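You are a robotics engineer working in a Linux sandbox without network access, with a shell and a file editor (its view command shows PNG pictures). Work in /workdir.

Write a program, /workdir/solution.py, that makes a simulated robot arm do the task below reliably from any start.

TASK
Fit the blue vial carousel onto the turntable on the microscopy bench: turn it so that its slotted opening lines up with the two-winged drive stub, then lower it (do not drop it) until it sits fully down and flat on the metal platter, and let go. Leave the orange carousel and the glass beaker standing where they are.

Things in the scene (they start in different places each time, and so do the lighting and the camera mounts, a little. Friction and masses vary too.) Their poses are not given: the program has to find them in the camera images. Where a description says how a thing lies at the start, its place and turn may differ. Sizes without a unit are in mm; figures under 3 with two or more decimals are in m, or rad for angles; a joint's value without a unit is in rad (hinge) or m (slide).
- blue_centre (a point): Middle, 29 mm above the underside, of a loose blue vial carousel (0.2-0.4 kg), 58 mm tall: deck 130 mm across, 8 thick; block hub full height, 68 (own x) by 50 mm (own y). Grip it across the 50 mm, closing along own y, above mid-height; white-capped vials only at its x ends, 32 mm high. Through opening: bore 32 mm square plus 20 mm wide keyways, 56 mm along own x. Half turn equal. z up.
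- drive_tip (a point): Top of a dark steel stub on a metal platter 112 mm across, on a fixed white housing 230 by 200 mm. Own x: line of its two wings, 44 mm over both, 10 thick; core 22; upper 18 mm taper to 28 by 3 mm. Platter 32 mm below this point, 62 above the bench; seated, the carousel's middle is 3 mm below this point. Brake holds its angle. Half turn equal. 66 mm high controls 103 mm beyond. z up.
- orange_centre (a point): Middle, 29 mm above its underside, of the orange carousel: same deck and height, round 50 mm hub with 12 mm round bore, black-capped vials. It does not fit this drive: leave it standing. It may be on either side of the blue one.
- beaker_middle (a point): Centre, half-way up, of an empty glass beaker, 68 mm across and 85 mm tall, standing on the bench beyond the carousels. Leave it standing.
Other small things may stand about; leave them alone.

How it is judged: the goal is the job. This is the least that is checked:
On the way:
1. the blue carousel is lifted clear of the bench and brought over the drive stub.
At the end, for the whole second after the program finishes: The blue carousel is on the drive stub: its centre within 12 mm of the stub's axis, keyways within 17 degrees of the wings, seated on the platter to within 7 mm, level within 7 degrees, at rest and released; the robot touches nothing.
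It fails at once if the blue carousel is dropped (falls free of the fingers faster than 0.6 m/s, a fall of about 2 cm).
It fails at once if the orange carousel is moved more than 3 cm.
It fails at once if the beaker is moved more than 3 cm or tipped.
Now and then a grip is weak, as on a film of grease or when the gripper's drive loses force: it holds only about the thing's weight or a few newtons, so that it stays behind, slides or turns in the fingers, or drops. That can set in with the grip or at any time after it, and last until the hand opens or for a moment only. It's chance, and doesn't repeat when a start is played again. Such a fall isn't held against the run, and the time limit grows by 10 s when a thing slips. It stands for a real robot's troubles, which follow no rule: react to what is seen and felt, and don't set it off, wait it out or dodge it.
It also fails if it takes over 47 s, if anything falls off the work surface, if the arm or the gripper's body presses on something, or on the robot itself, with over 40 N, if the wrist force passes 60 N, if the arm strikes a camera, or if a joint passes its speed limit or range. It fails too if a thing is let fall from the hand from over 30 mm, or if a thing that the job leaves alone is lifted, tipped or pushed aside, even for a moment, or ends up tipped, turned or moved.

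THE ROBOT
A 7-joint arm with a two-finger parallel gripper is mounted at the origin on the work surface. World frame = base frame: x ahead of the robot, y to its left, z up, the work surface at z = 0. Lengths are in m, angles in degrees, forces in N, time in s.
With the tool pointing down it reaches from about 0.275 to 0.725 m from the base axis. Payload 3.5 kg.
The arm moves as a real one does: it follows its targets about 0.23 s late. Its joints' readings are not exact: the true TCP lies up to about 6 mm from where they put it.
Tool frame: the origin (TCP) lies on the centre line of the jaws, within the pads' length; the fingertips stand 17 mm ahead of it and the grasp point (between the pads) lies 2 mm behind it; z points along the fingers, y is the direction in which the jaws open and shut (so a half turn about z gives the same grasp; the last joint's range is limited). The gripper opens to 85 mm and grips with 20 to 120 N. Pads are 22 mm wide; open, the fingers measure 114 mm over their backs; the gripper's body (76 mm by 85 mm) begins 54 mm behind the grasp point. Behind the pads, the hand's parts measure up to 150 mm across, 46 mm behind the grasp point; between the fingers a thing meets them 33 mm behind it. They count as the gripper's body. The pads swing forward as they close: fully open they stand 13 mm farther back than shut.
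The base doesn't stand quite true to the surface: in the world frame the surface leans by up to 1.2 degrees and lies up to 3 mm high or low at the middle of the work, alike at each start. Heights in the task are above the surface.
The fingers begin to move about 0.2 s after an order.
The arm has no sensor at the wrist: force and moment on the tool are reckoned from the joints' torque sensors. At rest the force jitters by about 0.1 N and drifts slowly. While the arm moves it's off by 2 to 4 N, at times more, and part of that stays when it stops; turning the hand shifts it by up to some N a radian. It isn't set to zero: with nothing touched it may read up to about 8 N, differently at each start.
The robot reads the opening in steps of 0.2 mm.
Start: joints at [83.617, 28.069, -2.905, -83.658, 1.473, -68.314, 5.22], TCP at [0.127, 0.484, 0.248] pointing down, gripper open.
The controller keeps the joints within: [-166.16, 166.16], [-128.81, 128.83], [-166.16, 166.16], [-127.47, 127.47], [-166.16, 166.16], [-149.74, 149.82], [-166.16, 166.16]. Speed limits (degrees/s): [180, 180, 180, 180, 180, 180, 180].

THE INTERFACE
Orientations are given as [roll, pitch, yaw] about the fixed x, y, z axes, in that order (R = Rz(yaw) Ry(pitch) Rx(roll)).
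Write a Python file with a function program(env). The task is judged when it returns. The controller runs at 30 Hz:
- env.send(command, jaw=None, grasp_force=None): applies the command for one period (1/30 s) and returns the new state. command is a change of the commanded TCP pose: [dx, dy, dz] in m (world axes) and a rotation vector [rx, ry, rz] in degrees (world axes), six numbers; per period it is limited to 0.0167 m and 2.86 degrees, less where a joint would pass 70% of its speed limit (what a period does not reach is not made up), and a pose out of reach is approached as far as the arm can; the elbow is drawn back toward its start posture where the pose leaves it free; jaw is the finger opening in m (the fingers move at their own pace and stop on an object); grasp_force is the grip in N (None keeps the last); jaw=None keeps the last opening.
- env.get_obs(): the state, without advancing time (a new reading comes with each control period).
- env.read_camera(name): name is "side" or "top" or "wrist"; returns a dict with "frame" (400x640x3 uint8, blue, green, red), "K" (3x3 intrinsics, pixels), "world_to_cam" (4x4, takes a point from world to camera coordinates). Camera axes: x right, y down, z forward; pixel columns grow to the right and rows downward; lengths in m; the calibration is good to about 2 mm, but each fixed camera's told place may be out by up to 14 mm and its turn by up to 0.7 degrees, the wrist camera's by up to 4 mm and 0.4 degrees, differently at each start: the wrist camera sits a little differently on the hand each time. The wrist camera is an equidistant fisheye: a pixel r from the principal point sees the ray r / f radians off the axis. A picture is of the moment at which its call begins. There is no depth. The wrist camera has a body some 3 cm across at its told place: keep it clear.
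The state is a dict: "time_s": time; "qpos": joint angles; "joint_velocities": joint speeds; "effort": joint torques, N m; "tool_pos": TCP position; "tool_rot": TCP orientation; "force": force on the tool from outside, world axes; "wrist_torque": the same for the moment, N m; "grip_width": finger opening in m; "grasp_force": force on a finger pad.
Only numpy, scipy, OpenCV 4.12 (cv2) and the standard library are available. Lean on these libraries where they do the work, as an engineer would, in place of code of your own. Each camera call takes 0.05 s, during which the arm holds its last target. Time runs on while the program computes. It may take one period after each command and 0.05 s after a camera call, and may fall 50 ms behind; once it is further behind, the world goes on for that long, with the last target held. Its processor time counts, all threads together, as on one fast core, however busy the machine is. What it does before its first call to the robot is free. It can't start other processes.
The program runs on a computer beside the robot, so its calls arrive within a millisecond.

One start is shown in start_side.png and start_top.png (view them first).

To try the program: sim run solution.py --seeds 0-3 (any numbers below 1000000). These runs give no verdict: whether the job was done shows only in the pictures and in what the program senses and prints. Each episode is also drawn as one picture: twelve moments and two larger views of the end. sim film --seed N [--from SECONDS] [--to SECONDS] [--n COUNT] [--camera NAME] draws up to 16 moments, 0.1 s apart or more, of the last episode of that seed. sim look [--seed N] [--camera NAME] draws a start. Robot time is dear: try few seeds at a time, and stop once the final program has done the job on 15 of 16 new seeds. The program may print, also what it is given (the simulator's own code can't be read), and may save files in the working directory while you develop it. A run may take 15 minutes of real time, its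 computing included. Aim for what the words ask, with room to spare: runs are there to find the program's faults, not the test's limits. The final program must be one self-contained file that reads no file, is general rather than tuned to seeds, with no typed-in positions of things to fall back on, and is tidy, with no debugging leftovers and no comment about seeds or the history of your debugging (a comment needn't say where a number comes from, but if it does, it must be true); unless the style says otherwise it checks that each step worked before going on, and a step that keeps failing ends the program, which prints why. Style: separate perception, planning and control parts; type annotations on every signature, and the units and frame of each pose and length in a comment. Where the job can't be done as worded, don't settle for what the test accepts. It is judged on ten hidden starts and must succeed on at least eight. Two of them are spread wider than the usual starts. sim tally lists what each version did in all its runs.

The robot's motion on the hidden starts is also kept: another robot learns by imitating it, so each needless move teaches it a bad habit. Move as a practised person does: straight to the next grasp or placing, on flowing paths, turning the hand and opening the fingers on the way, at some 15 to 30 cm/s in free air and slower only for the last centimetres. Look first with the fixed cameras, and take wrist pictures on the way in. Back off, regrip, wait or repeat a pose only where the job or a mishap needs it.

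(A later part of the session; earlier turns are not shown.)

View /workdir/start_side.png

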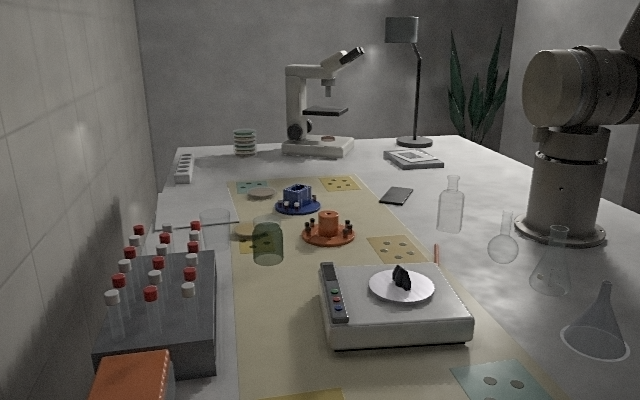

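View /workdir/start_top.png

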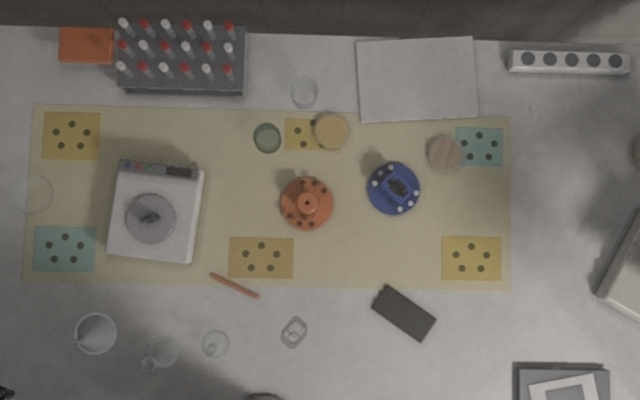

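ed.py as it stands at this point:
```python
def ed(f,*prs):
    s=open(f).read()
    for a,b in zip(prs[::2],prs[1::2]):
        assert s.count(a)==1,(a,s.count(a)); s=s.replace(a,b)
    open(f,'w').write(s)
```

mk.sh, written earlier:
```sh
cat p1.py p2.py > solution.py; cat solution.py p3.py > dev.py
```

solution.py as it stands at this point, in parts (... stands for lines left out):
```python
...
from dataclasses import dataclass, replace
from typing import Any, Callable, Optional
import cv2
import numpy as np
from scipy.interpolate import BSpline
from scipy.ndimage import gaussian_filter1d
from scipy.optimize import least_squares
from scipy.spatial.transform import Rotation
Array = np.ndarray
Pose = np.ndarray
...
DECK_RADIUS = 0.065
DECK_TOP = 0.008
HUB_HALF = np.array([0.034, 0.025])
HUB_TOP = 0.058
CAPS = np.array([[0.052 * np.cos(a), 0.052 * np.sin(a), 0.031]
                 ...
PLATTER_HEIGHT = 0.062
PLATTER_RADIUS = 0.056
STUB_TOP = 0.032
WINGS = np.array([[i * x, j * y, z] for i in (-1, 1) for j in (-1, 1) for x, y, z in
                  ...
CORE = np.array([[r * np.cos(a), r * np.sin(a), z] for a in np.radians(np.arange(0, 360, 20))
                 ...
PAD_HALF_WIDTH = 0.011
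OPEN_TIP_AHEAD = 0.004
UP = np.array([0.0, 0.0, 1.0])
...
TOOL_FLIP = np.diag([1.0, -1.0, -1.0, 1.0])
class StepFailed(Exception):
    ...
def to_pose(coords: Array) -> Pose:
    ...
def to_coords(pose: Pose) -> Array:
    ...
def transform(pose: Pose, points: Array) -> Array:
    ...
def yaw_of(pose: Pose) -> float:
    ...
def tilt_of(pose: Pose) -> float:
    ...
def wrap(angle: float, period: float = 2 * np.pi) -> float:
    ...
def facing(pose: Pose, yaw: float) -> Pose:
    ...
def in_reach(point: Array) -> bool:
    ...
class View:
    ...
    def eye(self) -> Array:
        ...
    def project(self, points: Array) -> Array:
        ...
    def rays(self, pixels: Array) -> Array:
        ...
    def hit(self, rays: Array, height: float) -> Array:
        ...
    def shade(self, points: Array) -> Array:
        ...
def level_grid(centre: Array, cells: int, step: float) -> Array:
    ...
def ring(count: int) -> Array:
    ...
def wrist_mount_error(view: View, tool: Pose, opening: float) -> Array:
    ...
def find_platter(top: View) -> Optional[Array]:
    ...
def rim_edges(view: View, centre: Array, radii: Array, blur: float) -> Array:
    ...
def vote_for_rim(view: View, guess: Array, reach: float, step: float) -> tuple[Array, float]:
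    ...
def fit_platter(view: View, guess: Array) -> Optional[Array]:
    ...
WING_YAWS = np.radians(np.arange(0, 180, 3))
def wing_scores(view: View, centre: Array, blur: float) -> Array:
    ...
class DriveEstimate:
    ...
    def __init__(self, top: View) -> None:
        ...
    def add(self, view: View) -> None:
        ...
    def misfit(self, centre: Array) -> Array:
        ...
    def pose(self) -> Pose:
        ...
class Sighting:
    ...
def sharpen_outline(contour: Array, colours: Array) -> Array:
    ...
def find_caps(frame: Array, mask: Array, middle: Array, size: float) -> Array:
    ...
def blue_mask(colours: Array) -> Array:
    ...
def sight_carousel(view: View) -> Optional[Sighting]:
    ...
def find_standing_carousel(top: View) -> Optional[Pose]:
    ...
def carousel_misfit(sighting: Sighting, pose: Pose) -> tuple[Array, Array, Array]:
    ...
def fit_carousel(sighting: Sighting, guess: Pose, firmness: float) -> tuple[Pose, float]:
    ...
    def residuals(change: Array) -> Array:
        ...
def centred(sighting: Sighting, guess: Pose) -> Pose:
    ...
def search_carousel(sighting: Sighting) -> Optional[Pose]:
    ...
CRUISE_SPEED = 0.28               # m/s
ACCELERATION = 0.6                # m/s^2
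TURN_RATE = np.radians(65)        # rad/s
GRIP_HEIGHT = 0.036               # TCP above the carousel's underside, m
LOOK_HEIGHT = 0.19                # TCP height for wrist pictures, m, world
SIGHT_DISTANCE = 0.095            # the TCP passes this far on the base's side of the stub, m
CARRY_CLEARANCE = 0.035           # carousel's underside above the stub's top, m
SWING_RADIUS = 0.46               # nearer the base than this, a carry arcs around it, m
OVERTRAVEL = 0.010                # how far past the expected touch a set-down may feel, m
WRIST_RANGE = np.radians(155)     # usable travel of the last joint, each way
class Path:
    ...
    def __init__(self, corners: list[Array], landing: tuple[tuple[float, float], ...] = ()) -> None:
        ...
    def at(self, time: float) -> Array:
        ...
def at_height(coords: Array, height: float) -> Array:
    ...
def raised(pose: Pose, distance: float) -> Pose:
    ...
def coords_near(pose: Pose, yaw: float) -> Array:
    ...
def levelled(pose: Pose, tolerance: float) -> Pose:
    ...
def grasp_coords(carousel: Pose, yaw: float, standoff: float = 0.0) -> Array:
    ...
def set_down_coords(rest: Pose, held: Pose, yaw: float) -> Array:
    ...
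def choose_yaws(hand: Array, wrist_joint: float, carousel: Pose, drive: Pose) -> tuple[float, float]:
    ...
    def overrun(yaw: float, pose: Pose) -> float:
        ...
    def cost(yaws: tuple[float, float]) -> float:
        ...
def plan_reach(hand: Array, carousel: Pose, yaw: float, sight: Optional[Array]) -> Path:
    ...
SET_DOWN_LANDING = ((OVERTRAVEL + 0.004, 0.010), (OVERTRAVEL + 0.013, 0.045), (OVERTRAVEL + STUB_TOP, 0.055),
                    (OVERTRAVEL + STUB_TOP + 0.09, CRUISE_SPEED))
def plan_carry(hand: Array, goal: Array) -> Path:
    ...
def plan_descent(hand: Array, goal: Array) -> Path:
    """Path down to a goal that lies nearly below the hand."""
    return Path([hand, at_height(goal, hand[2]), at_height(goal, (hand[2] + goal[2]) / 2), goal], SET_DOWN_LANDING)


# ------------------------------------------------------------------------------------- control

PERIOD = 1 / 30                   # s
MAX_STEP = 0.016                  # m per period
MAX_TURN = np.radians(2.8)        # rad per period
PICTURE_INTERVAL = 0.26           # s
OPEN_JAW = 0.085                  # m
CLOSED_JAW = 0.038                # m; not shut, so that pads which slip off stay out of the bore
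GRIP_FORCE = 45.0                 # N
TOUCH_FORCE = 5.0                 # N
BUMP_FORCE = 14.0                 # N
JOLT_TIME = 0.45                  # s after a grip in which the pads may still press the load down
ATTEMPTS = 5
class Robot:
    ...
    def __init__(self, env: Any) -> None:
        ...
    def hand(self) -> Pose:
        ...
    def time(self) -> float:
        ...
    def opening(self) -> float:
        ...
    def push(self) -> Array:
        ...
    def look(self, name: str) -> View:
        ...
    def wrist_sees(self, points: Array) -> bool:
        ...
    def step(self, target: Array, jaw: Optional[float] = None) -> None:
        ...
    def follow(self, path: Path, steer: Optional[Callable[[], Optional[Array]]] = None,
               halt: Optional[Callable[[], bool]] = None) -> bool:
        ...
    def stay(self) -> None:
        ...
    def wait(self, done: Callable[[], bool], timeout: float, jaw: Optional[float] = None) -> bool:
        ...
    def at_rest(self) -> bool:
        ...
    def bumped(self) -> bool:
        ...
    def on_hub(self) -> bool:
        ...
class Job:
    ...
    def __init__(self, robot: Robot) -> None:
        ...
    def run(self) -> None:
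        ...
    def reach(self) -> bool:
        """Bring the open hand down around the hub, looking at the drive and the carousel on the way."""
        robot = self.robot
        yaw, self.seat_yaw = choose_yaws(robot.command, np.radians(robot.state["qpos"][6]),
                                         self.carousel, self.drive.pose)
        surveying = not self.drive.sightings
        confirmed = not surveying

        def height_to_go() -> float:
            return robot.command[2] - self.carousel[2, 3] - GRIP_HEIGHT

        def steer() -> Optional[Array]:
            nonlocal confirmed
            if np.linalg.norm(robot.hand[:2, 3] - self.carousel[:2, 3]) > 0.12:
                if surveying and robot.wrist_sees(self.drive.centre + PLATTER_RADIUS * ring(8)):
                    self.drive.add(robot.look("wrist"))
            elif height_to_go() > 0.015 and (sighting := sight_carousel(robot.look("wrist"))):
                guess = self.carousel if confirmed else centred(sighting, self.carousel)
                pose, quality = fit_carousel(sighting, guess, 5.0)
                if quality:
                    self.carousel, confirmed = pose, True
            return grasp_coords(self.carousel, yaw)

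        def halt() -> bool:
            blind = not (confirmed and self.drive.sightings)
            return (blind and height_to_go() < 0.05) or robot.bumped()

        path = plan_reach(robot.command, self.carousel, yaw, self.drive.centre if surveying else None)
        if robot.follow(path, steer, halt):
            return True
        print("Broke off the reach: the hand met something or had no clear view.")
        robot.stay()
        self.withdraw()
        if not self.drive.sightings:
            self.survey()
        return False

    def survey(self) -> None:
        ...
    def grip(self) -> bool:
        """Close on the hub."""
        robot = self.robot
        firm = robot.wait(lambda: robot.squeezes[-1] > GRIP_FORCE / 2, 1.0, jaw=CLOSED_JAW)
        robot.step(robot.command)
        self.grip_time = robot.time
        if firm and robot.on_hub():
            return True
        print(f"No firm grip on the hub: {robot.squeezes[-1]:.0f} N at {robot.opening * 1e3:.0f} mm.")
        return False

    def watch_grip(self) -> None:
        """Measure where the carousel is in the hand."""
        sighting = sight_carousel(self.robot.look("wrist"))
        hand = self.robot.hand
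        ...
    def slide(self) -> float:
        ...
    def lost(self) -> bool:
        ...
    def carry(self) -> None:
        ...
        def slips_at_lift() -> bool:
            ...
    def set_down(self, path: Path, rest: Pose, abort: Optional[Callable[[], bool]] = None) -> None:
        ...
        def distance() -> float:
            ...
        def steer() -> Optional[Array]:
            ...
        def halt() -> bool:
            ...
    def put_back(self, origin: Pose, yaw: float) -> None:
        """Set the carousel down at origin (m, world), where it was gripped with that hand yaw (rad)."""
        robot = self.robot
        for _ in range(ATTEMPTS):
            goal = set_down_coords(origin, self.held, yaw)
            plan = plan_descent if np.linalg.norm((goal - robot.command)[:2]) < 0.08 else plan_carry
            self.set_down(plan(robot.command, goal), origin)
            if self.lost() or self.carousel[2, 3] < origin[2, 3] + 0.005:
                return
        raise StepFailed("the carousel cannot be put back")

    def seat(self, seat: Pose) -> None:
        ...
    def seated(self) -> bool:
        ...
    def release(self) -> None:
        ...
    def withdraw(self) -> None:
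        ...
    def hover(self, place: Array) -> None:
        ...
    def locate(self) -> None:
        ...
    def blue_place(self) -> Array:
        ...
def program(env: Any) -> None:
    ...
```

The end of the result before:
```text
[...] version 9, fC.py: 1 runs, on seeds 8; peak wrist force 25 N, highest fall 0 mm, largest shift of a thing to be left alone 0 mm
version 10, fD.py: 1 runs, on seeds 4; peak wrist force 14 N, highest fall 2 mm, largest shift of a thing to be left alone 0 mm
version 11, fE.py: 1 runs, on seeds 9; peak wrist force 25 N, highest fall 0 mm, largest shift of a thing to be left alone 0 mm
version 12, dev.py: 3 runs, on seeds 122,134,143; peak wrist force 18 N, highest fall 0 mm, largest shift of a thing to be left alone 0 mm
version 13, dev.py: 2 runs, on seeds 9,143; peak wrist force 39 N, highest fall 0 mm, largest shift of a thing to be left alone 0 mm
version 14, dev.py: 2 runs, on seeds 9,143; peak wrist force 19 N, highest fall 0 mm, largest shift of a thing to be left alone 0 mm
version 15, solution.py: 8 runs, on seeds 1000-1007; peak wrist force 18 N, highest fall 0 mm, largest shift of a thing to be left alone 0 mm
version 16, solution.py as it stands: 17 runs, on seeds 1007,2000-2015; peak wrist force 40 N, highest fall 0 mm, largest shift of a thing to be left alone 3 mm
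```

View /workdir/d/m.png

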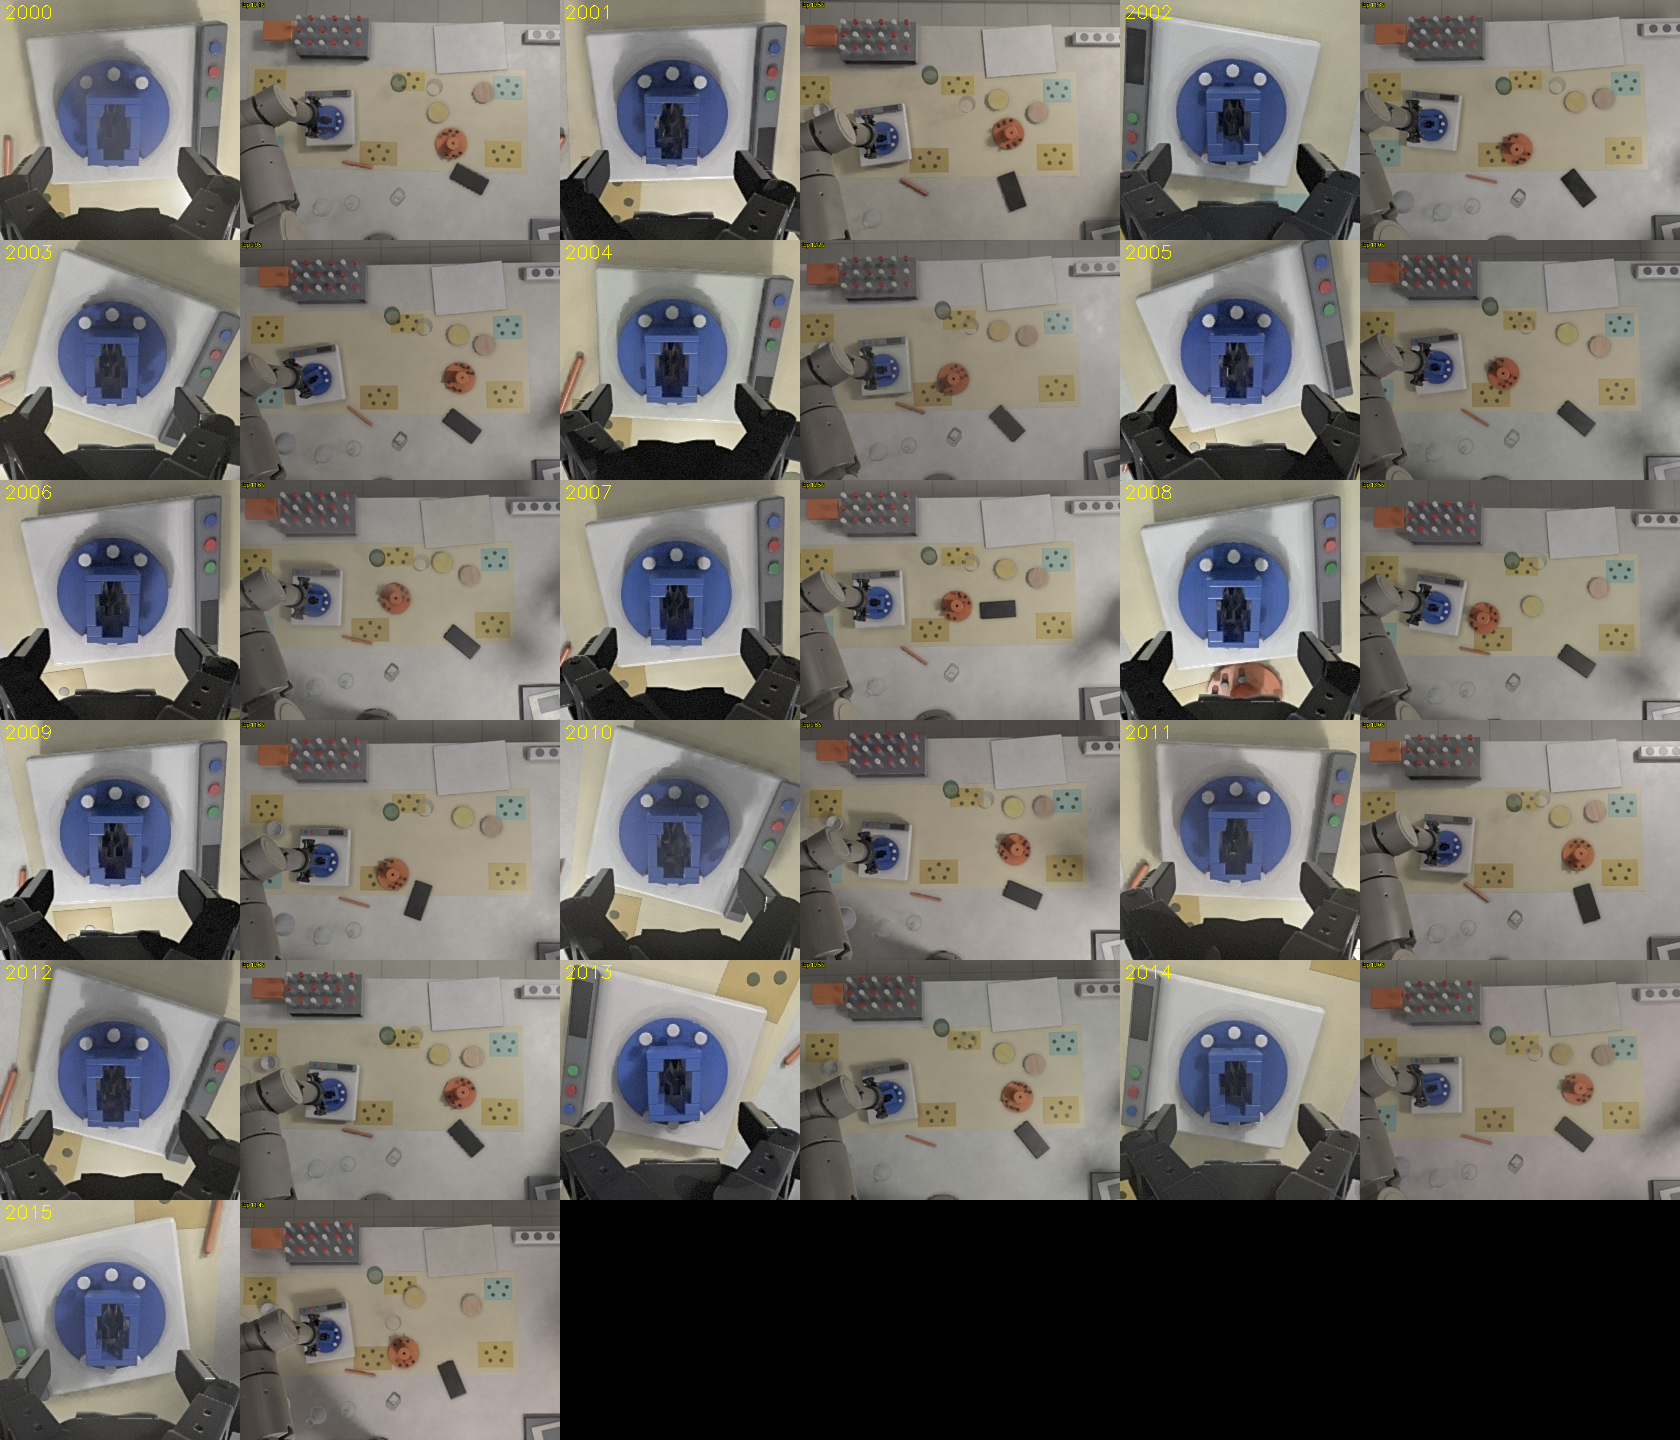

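```bash
cd /workdir; for s in 1007 $(seq 2000 2015); do f=$(sim look --seed $s --camera top | awk '{print $2}'); mv $f d/S_$s.png; done; python3 -c "
import cv2,glob,numpy as np
I=[]
for s in [1007]+list(range(2000,2016)):
  e=cv2.imread(sorted(glob.glob(f'pics/film_*_{s}.png'))[-1])[675:,600:];a=cv2.imread(f'd/S_{s}.png')
  S=cv2.SIFT_create();k1,d1=S.detectAndCompute(a,None);k2,d2=S.detectAndCompute(e,None);m=cv2.BFMatcher(crossCheck=True).match(d1,d2)
  H,_=cv2.findHomography(np.float32([k2[x.trainIdx].pt for x in m]),np.float32([k1[x.queryIdx].pt for x in m]),cv2.RANSAC,1.)
  e=cv2.warpPerspective(e,H,(640,400));f=lambda x,s:cv2.GaussianBlur(x.astype('f4'),None,s)
  d=f(a,1)-f(e,1.2);d-=f(d,8);im=np.hstack([a[60:360,190:500],(128+4*d[60:360,190:500]).clip(0,255).astype('u1')]);cv2.putText(im,str(s),(4,18),0,.6,(0,255,255));I.append(im)
I+=[I[0]*0]
cv2.imwrite('d/m.png',np.vstack([np.hstack(I[i:i+3]) for i in range(0,18,3)]))"; sim film --seed 2008 --from 4.2 --to 7.2 --n 16 --camera wrist
```

View /workdir/d/m.png

```text
picture: /workdir/pics/part_0_2008.png
```

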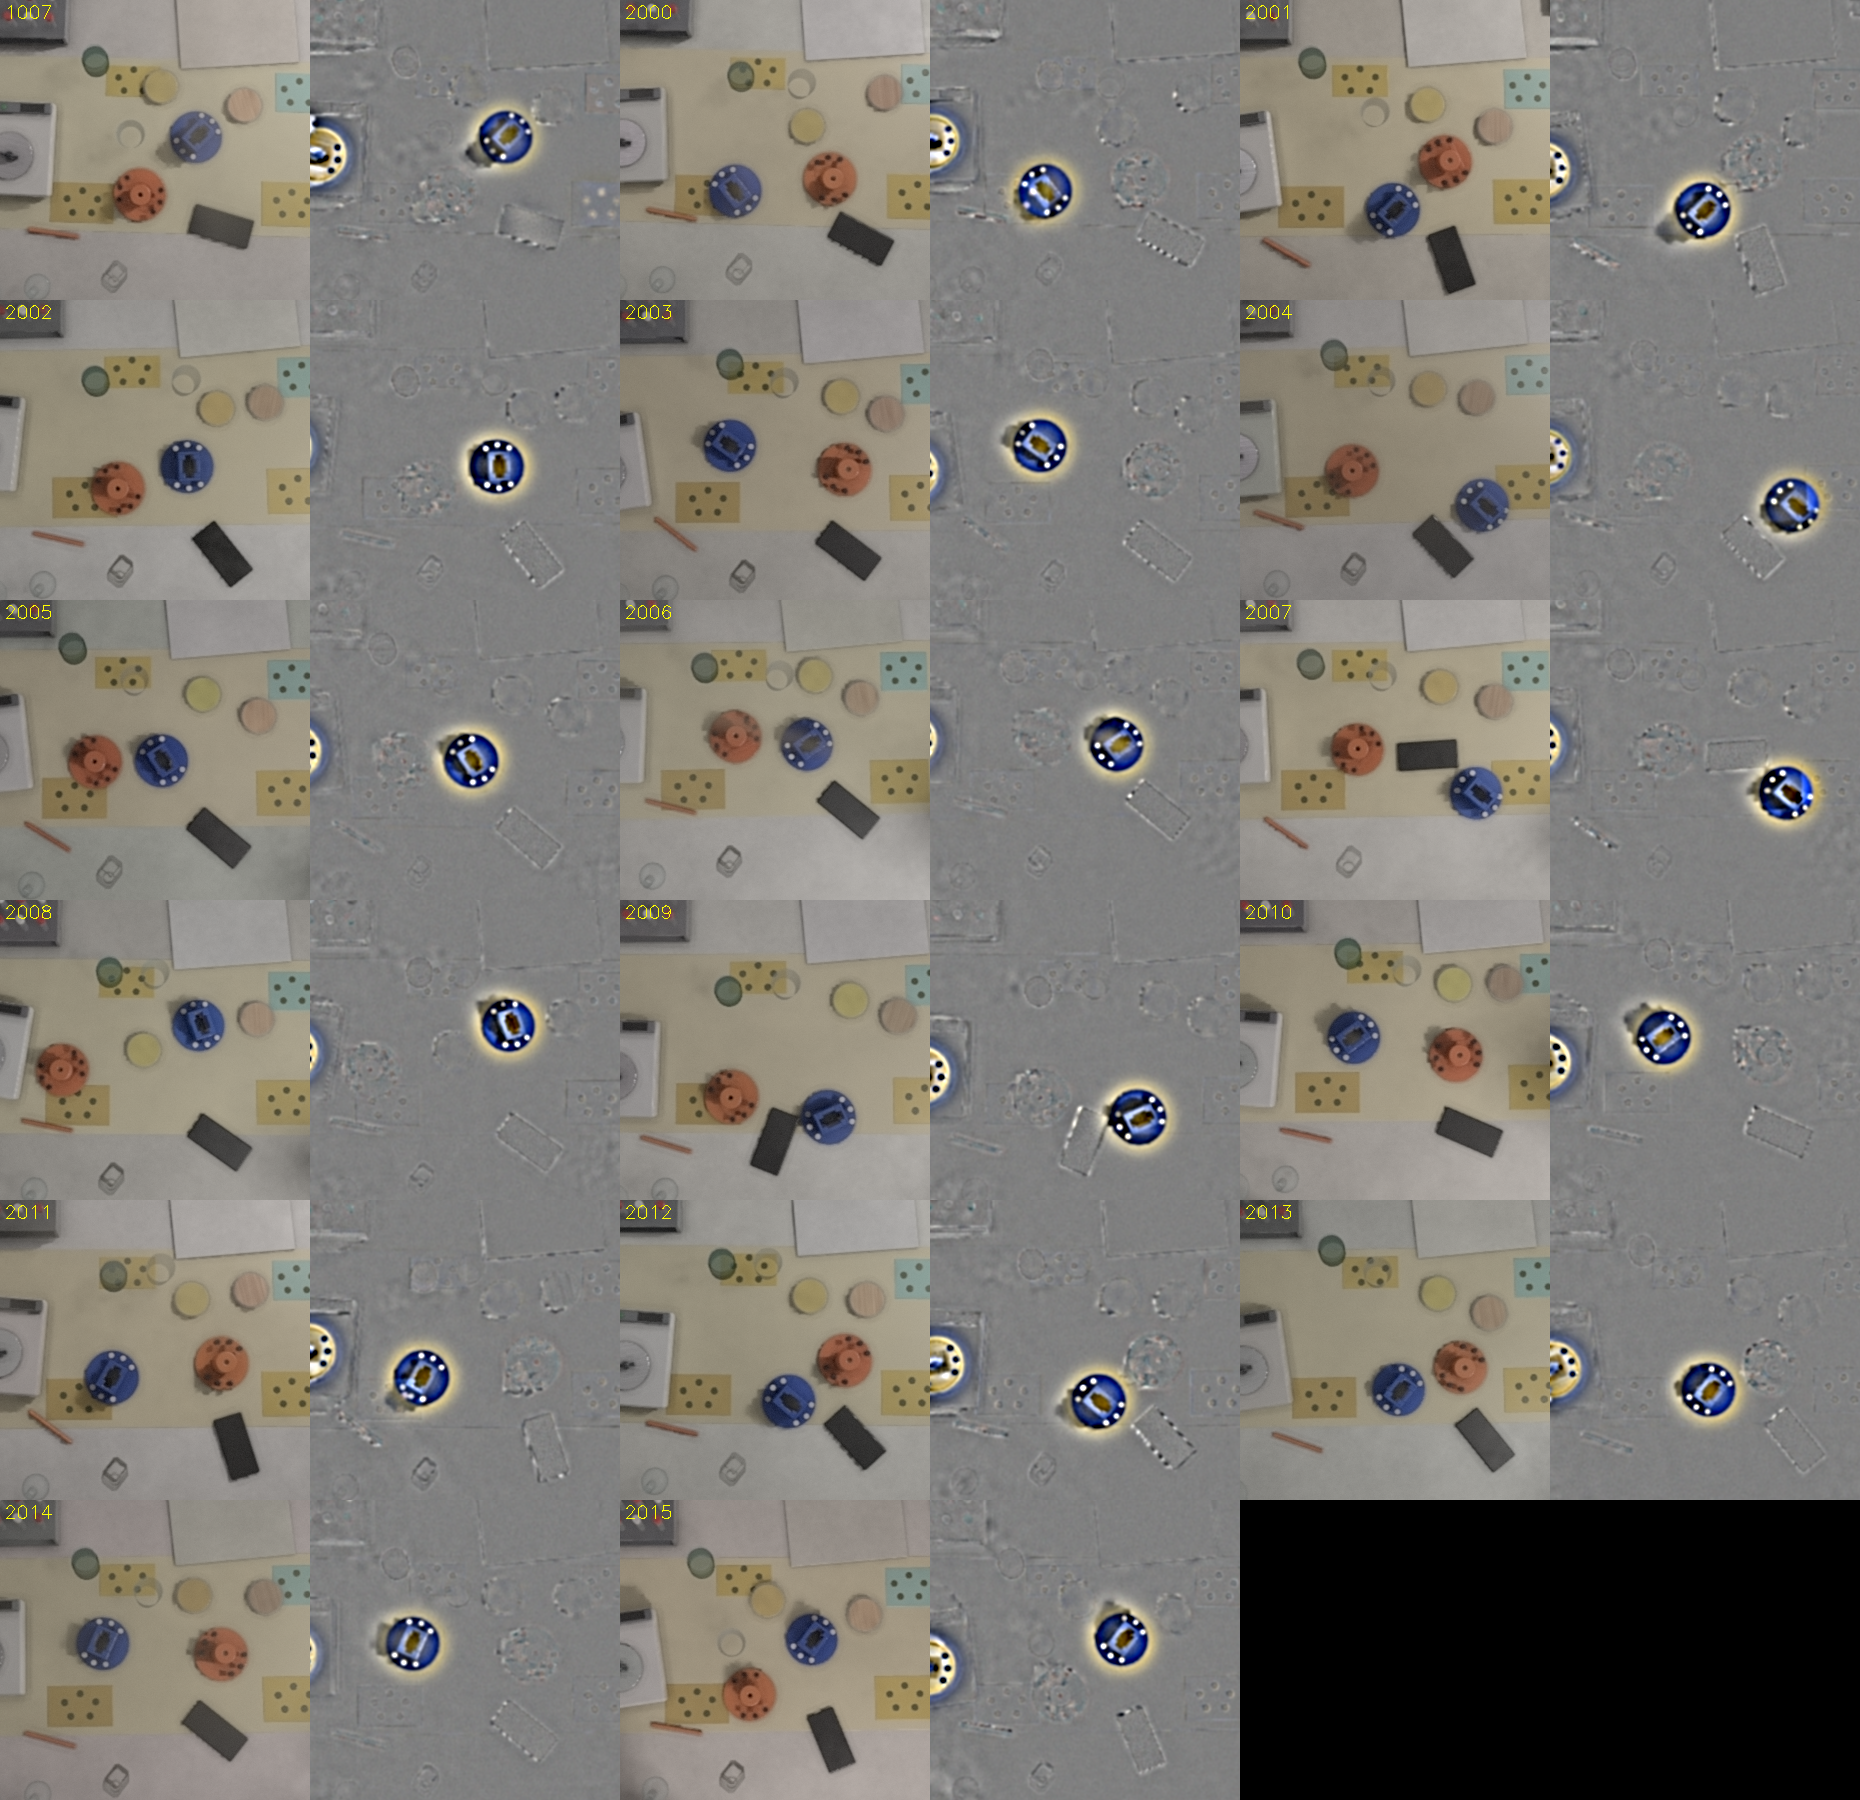

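View /workdir/pics/part_0_2008.png

```bash
cd /workdir; python3 -c "
import cv2,glob,numpy as np
I=[]
for s in [1007]+list(range(2000,2016)):
  e=cv2.imread(sorted(glob.glob(f'pics/film_*_{s}.png'))[-1])[675:,600:];a=cv2.imread(f'd/S_{s}.png')
  S=cv2.SIFT_create();k1,d1=S.detectAndCompute(a,None);k2,d2=S.detectAndCompute(e,None);m=cv2.BFMatcher(crossCheck=True).match(d1,d2)
  H,_=cv2.findHomography(np.float32([k2[x.trainIdx].pt for x in m]),np.float32([k1[x.queryIdx].pt for x in m]),cv2.RANSAC,1.)
  e=cv2.warpPerspective(e,H,(640,400));f=lambda x,s:cv2.GaussianBlur(x.astype('f4'),None,s)
  d=f(a,1.4)-f(e,1.2);d-=f(d,8);im=np.hstack([a[90:390,:310],(128+8*d[90:390,:310]).clip(0,255).astype('u1')]);cv2.putText(im,str(s),(4,18),0,.6,(0,255,255));I.append(im)
I+=[I[0]*0]
cv2.imwrite('d/m.png',np.vstack([np.hstack(I[i:i+3]) for i in range(0,18,3)]))"
```

View /workdir/d/m.png

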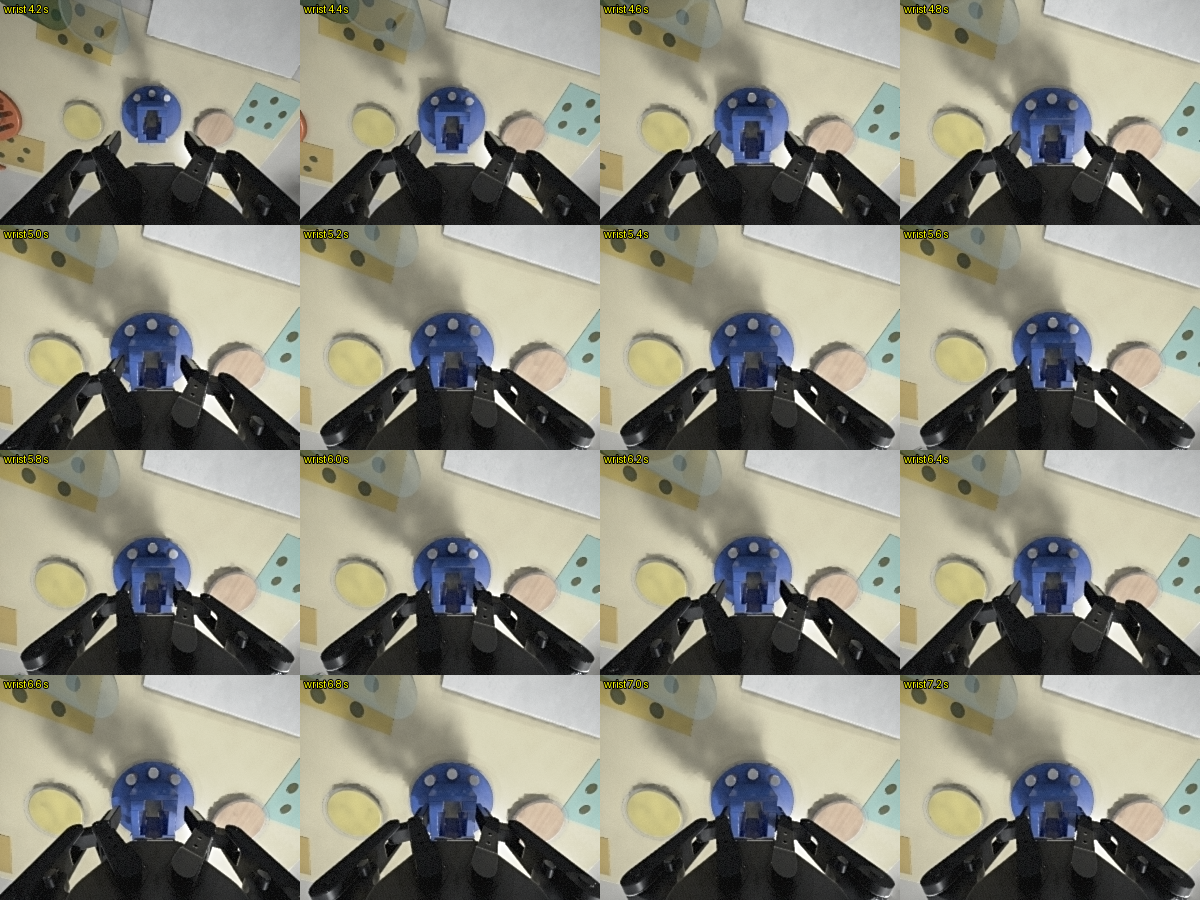

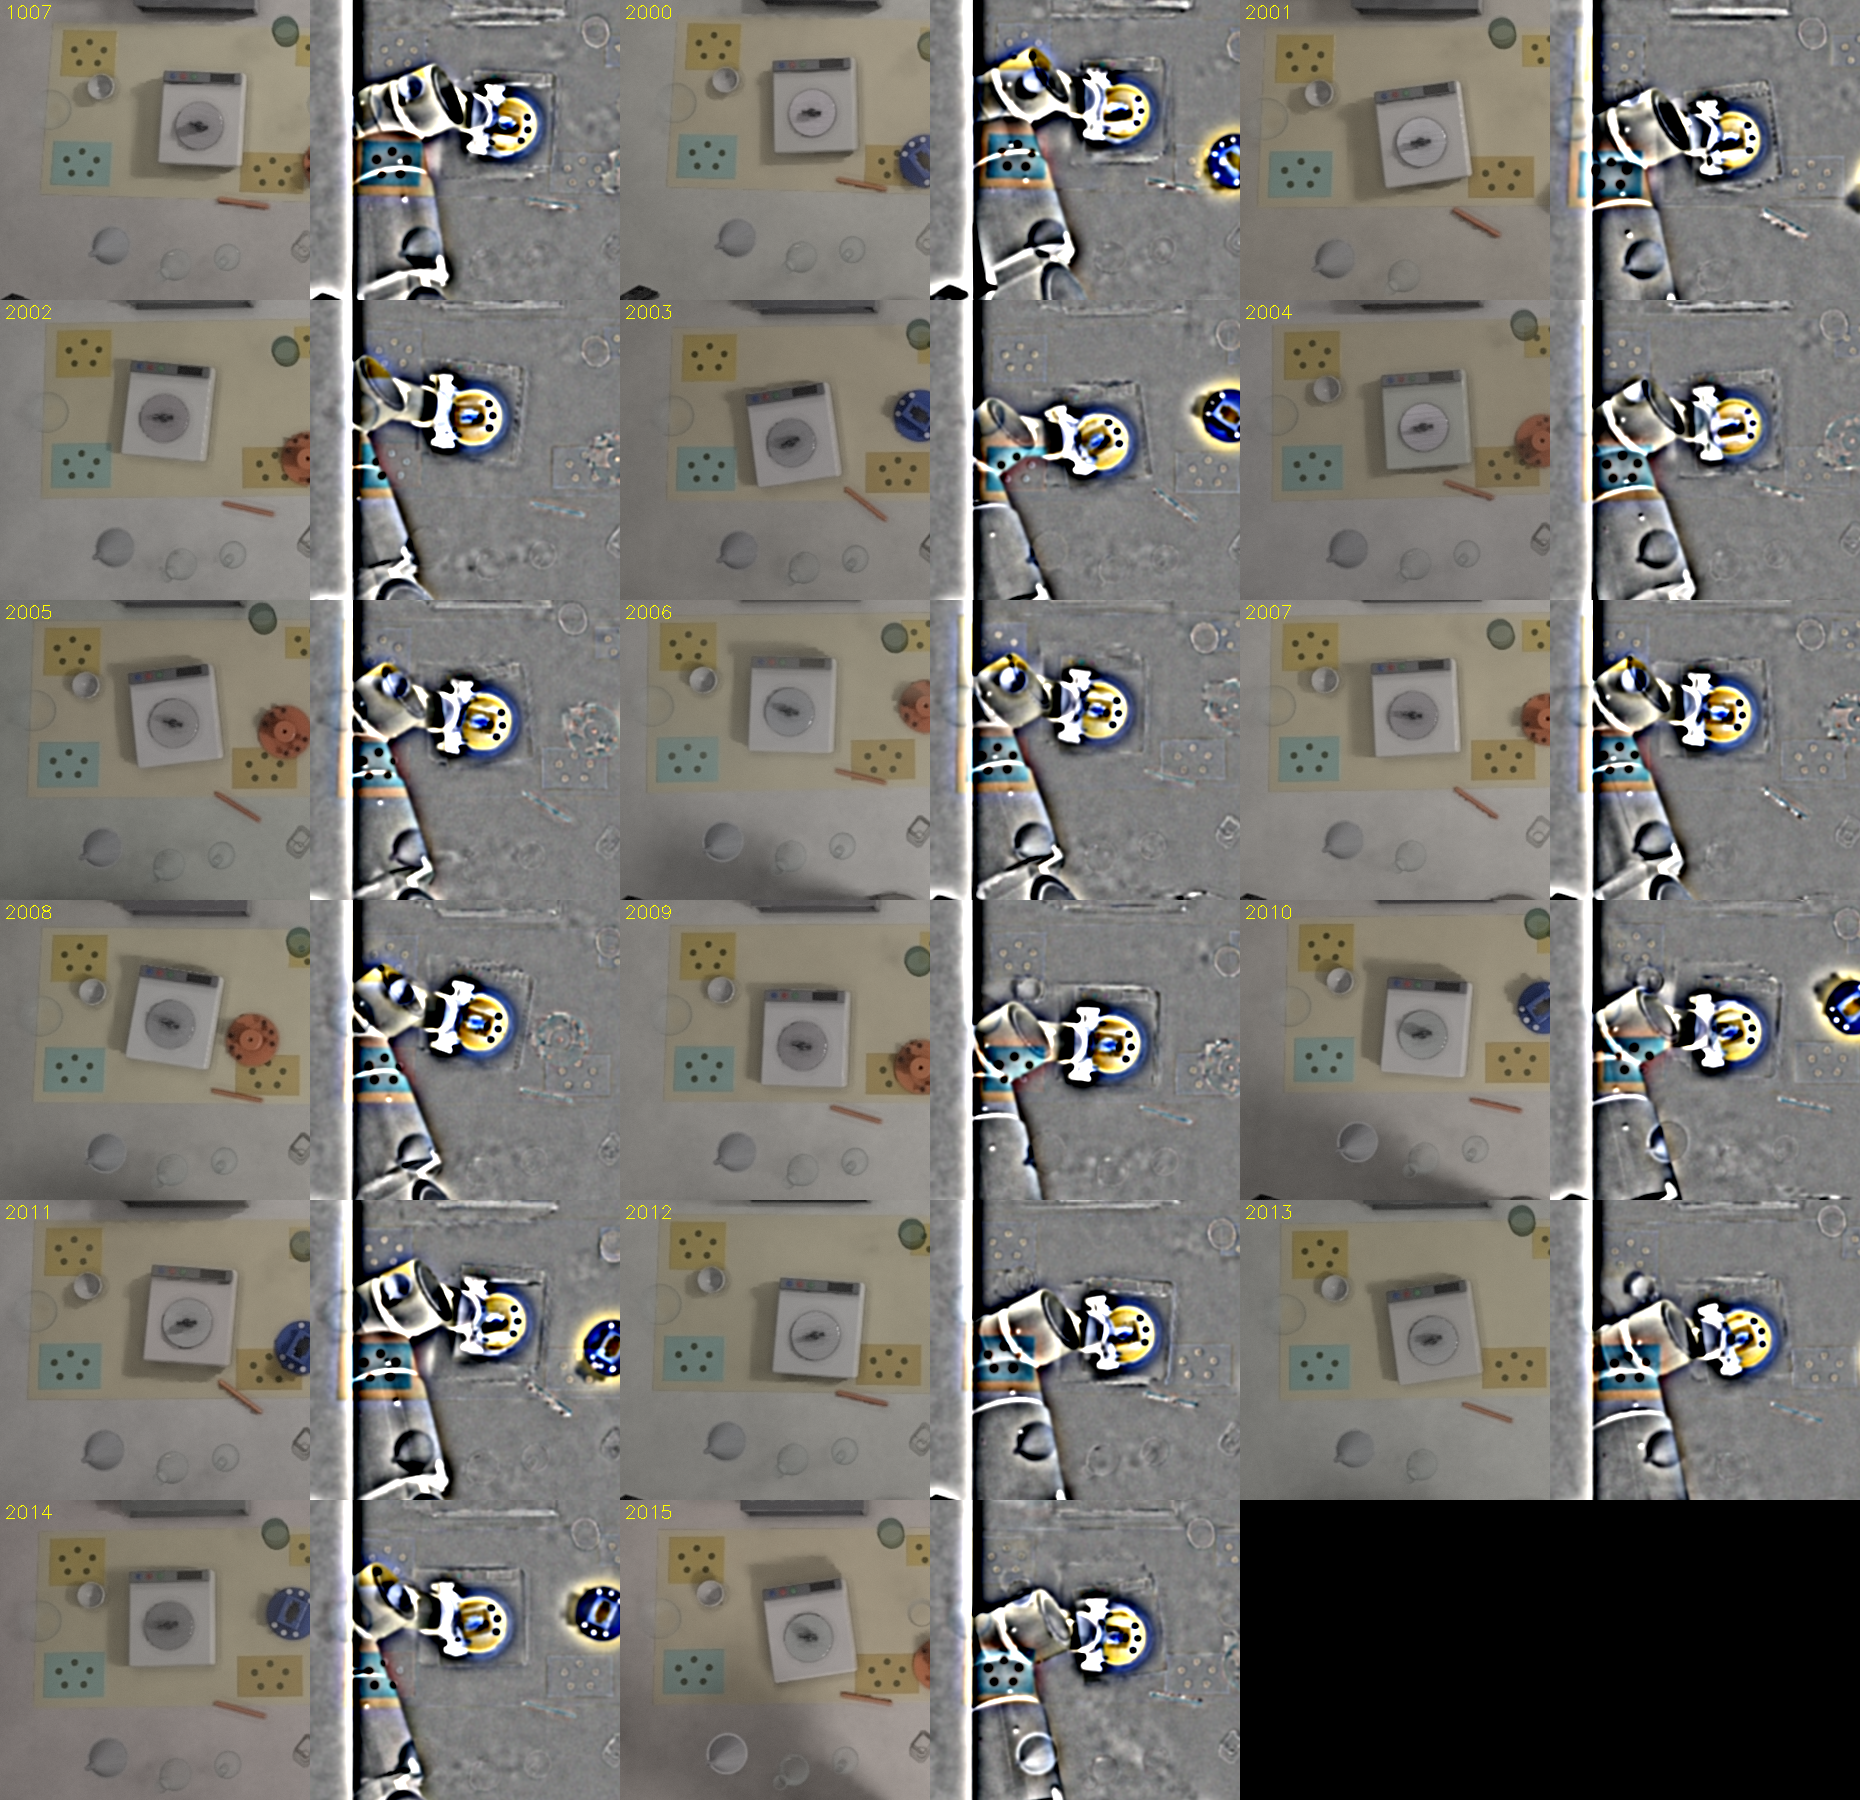

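```bash
cd /workdir; cat > idle.py <<'E'
def program(env):
    for _ in range(45): env.send([0]*6)
E
sim run idle.py --seeds 2000-2007 | tail -1; sim tally | tail -1
```

```text
8 run
version 17, idle.py: 8 runs, on seeds 2000-2007; peak wrist force 0 N, highest fall 0 mm, largest shift of a thing to be left alone 0 mm
```

```bash
cd /workdir; sim run idle.py --seeds 2008-2015 | tail -1; sim tally | tail -1; sim film --seed 1007 --from 3.6 --to 6.6 --n 16 --camera side;  sim film --seed 2003 --n 2 --camera top
```

```text
8 run
version 17, idle.py: 16 runs, on seeds 2000-2015; peak wrist force 0 N, highest fall 0 mm, largest shift of a thing to be left alone 0 mm
picture: /workdir/pics/part_1_1007.png
picture: /workdir/pics/part_2_2003.png
```

```bash
cd /workdir; ls pics/film_*_2003.png pics/film_*1007.png; python3 -c "
import cv2,glob,numpy as np,os
I=[];J=[]
for s in [1007]+list(range(2000,2016)):
  fs=sorted(glob.glob(f'pics/film_*_{s}.png'),key=os.path.getmtime);F=cv2.imread(fs[-1] if s==1007 else fs[0])
  a=F[:225,:300].astype('f4');b=F[450:675,900:].astype('f4');d=cv2.GaussianBlur(a-b,None,.7);d-=np.median(d)
  im=cv2.resize((128+7*d).clip(0,255).astype('u1')[60:],None,fx=1.6,fy=1.6);cv2.putText(im,str(s),(4,18),0,.6,(0,255,255));I.append(im)
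I+=[cv2.resize(F[60:225,:300],None,fx=1.6,fy=1.6)]+[I[0]*0]*2
cv2.imwrite('d/m.png',np.vstack([np.hstack(I[i:i+4]) for i in range(0,20,4)]))"
```

View /workdir/d/m.png

View /workdir/pics/part_1_1007.png

```text
pics/film_31_1007.png
pics/film_39_2003.png
pics/film_55_2003.png
```

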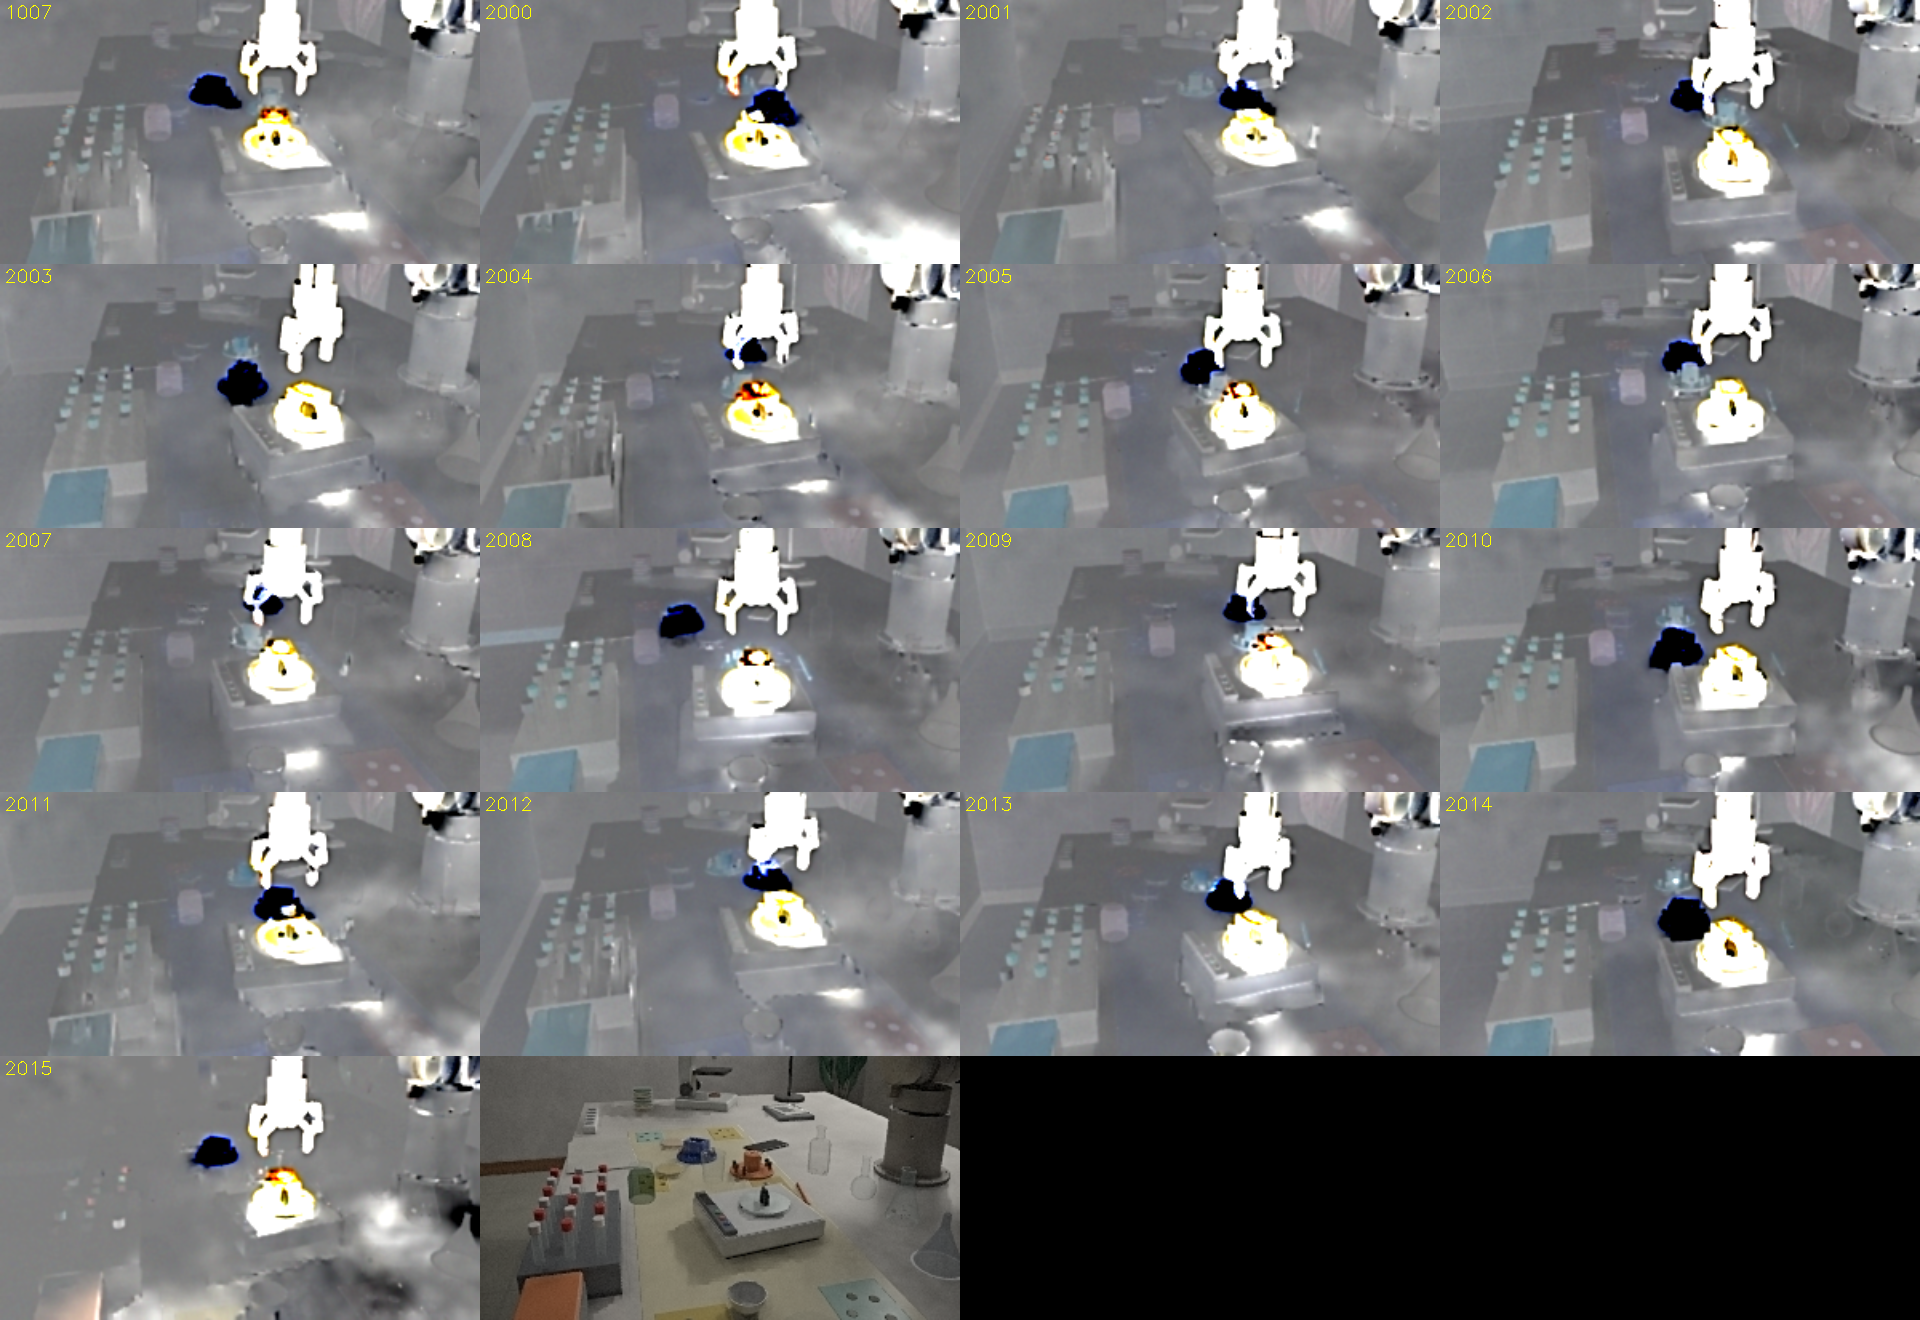

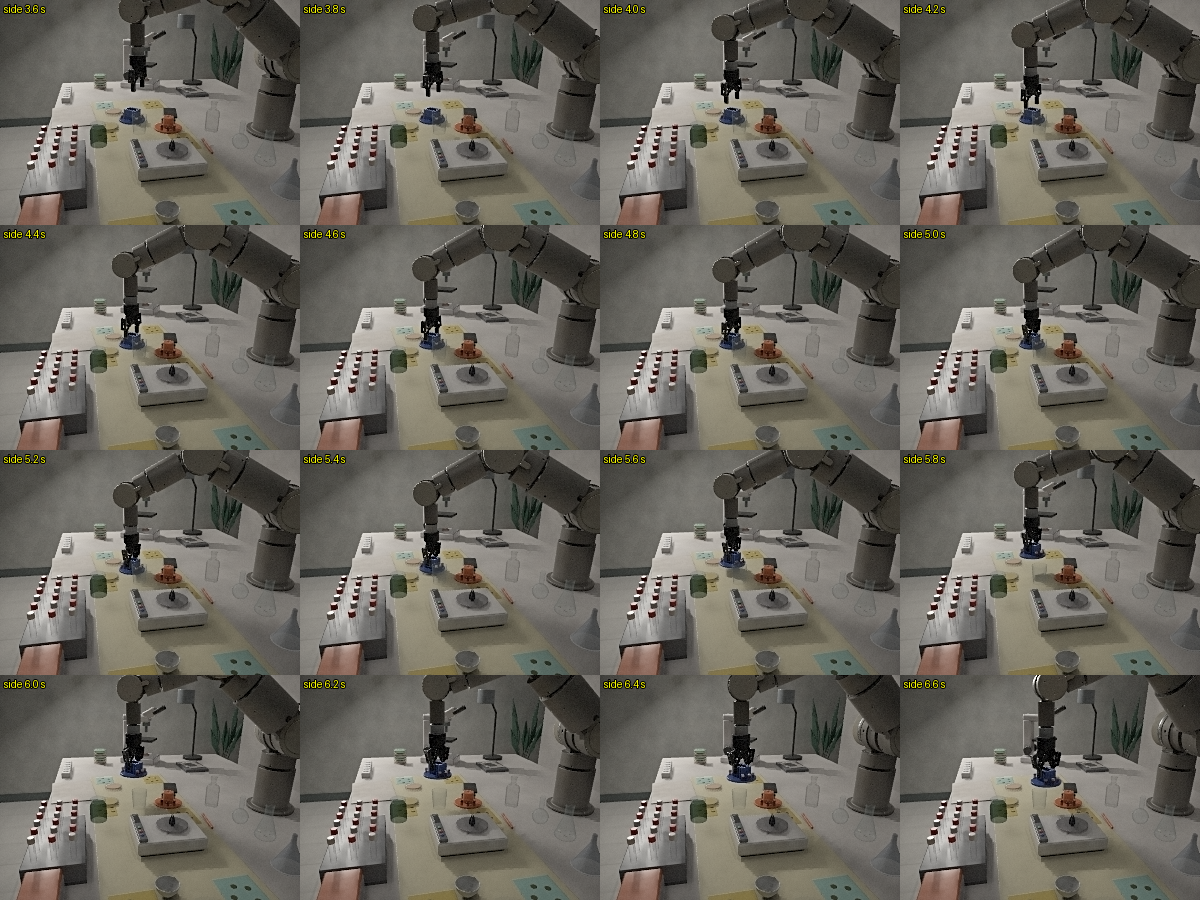

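```bash
cd /workdir; cp solution.py d/v16.py; python3 - <<'E'
from ed import ed
ed('p2.py','''        robot = self.robot
        for _ in range(ATTEMPTS):
            goal = set_down_coords(origin, self.held, yaw)
''','''        robot = self.robot

        def down() -> bool:
            return self.carousel[2, 3] < origin[2, 3] + 0.004

        if down():
            # The arm runs on a little after a stop and may yet lift the carousel.
            robot.wait(self.lost, ARM_LAG)
            self.watch_grip()
        for _ in range(ATTEMPTS):
            if self.lost() or down():
                return
            goal = set_down_coords(origin, self.held, yaw)
''','''            if self.lost() or self.carousel[2, 3] < origin[2, 3] + 0.005:
                return
''','''            if self.carousel[2, 3] < origin[2, 3] + 0.008 and robot.push[2] > TOUCH_FORCE:
                return
''',"MAX_STEP = 0","ARM_LAG = 0.23                    # s\nMAX_STEP = 0")
E
sh mk.sh; sed -n '/^_c=Job.carry/,$p' fE.py | sed 's/Q=\[.3,.7\]/Q=[.17,.35]/' > d/tail; cat dev.py d/tail > fE.py; sim run fE.py --seeds 2008; sim run dev.py --seeds 2009; sim tally | tail -3; sim film --seed 2009 --from 4.2 --to 6.4 --n 12 --camera wrist
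```

```text
seed 2008: ran (15.87 s, 0.07 s of it while the program computed)
  peaks (forces smoothed over 0.04 s; joint_speed as a share of its limit): {'wrist_N': 12.16, 'joint_speed': 0.21}
  printed:
    The grip is weak or the carousel met something: putting it back.
    The grip is weak or the carousel met something: putting it back.
    The blue carousel is seated on the turntable.
    id 1089  reach@0.0 dddddddccc grip@4.7  carry@5.2 cc put_back@5.5 c release@5.7  locate@6.1 c reach@6.1  grip@6.2  carry@6.7 ccc put_back@7.2 cc release@8.3  locate@8.7 c reach@8.7  grip@8.8  carry@9.3 cccccccccccccc seat@13.4  release@13.4  withdraw@13.7  locate@14.5 c withdraw@14.5 
    drive [556.8 246.1  64.8   0.    0.   72.6] rel [ 0.6 -1.9  1.4 -1.  -1.4  0.3]
seed 2008 drawn, picture: /workdir/pics/film_64_2008.png
1 run
seed 2009: ran (11.58 s, 0.07 s of it while the program computed)
  peaks (forces smoothed over 0.04 s; joint_speed as a share of its limit): {'wrist_N': 14.18, 'joint_speed': 0.29}
  printed:
    The blue carousel is seated on the turntable.
    id 14621  reach@0.0 ddddccc grip@4.4  carry@4.9 cccccccccccccc seat@9.1  release@9.1  withdraw@9.4  locate@10.2 c withdraw@10.2 
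    drive [502.6 237.6  64.4   0.    0.   83.6] rel [ 0.4 -2.2  1.1 -1.2 -0.7 -0.2]
seed 2009 drawn, picture: /workdir/pics/film_65_2009.png
1 run
version 18, fE.py: 1 runs, on seeds 2008; peak wrist force 12 N, highest fall 0 mm, largest shift of a thing to be left alone 0 mm
version 19, dev.py: 1 runs, on seeds 2009; peak wrist force 14 N, highest fall 0 mm, largest shift of a thing to be left alone 3 mm
The program as it stands hasn't run.
picture: /workdir/pics/part_3_2009.png
```

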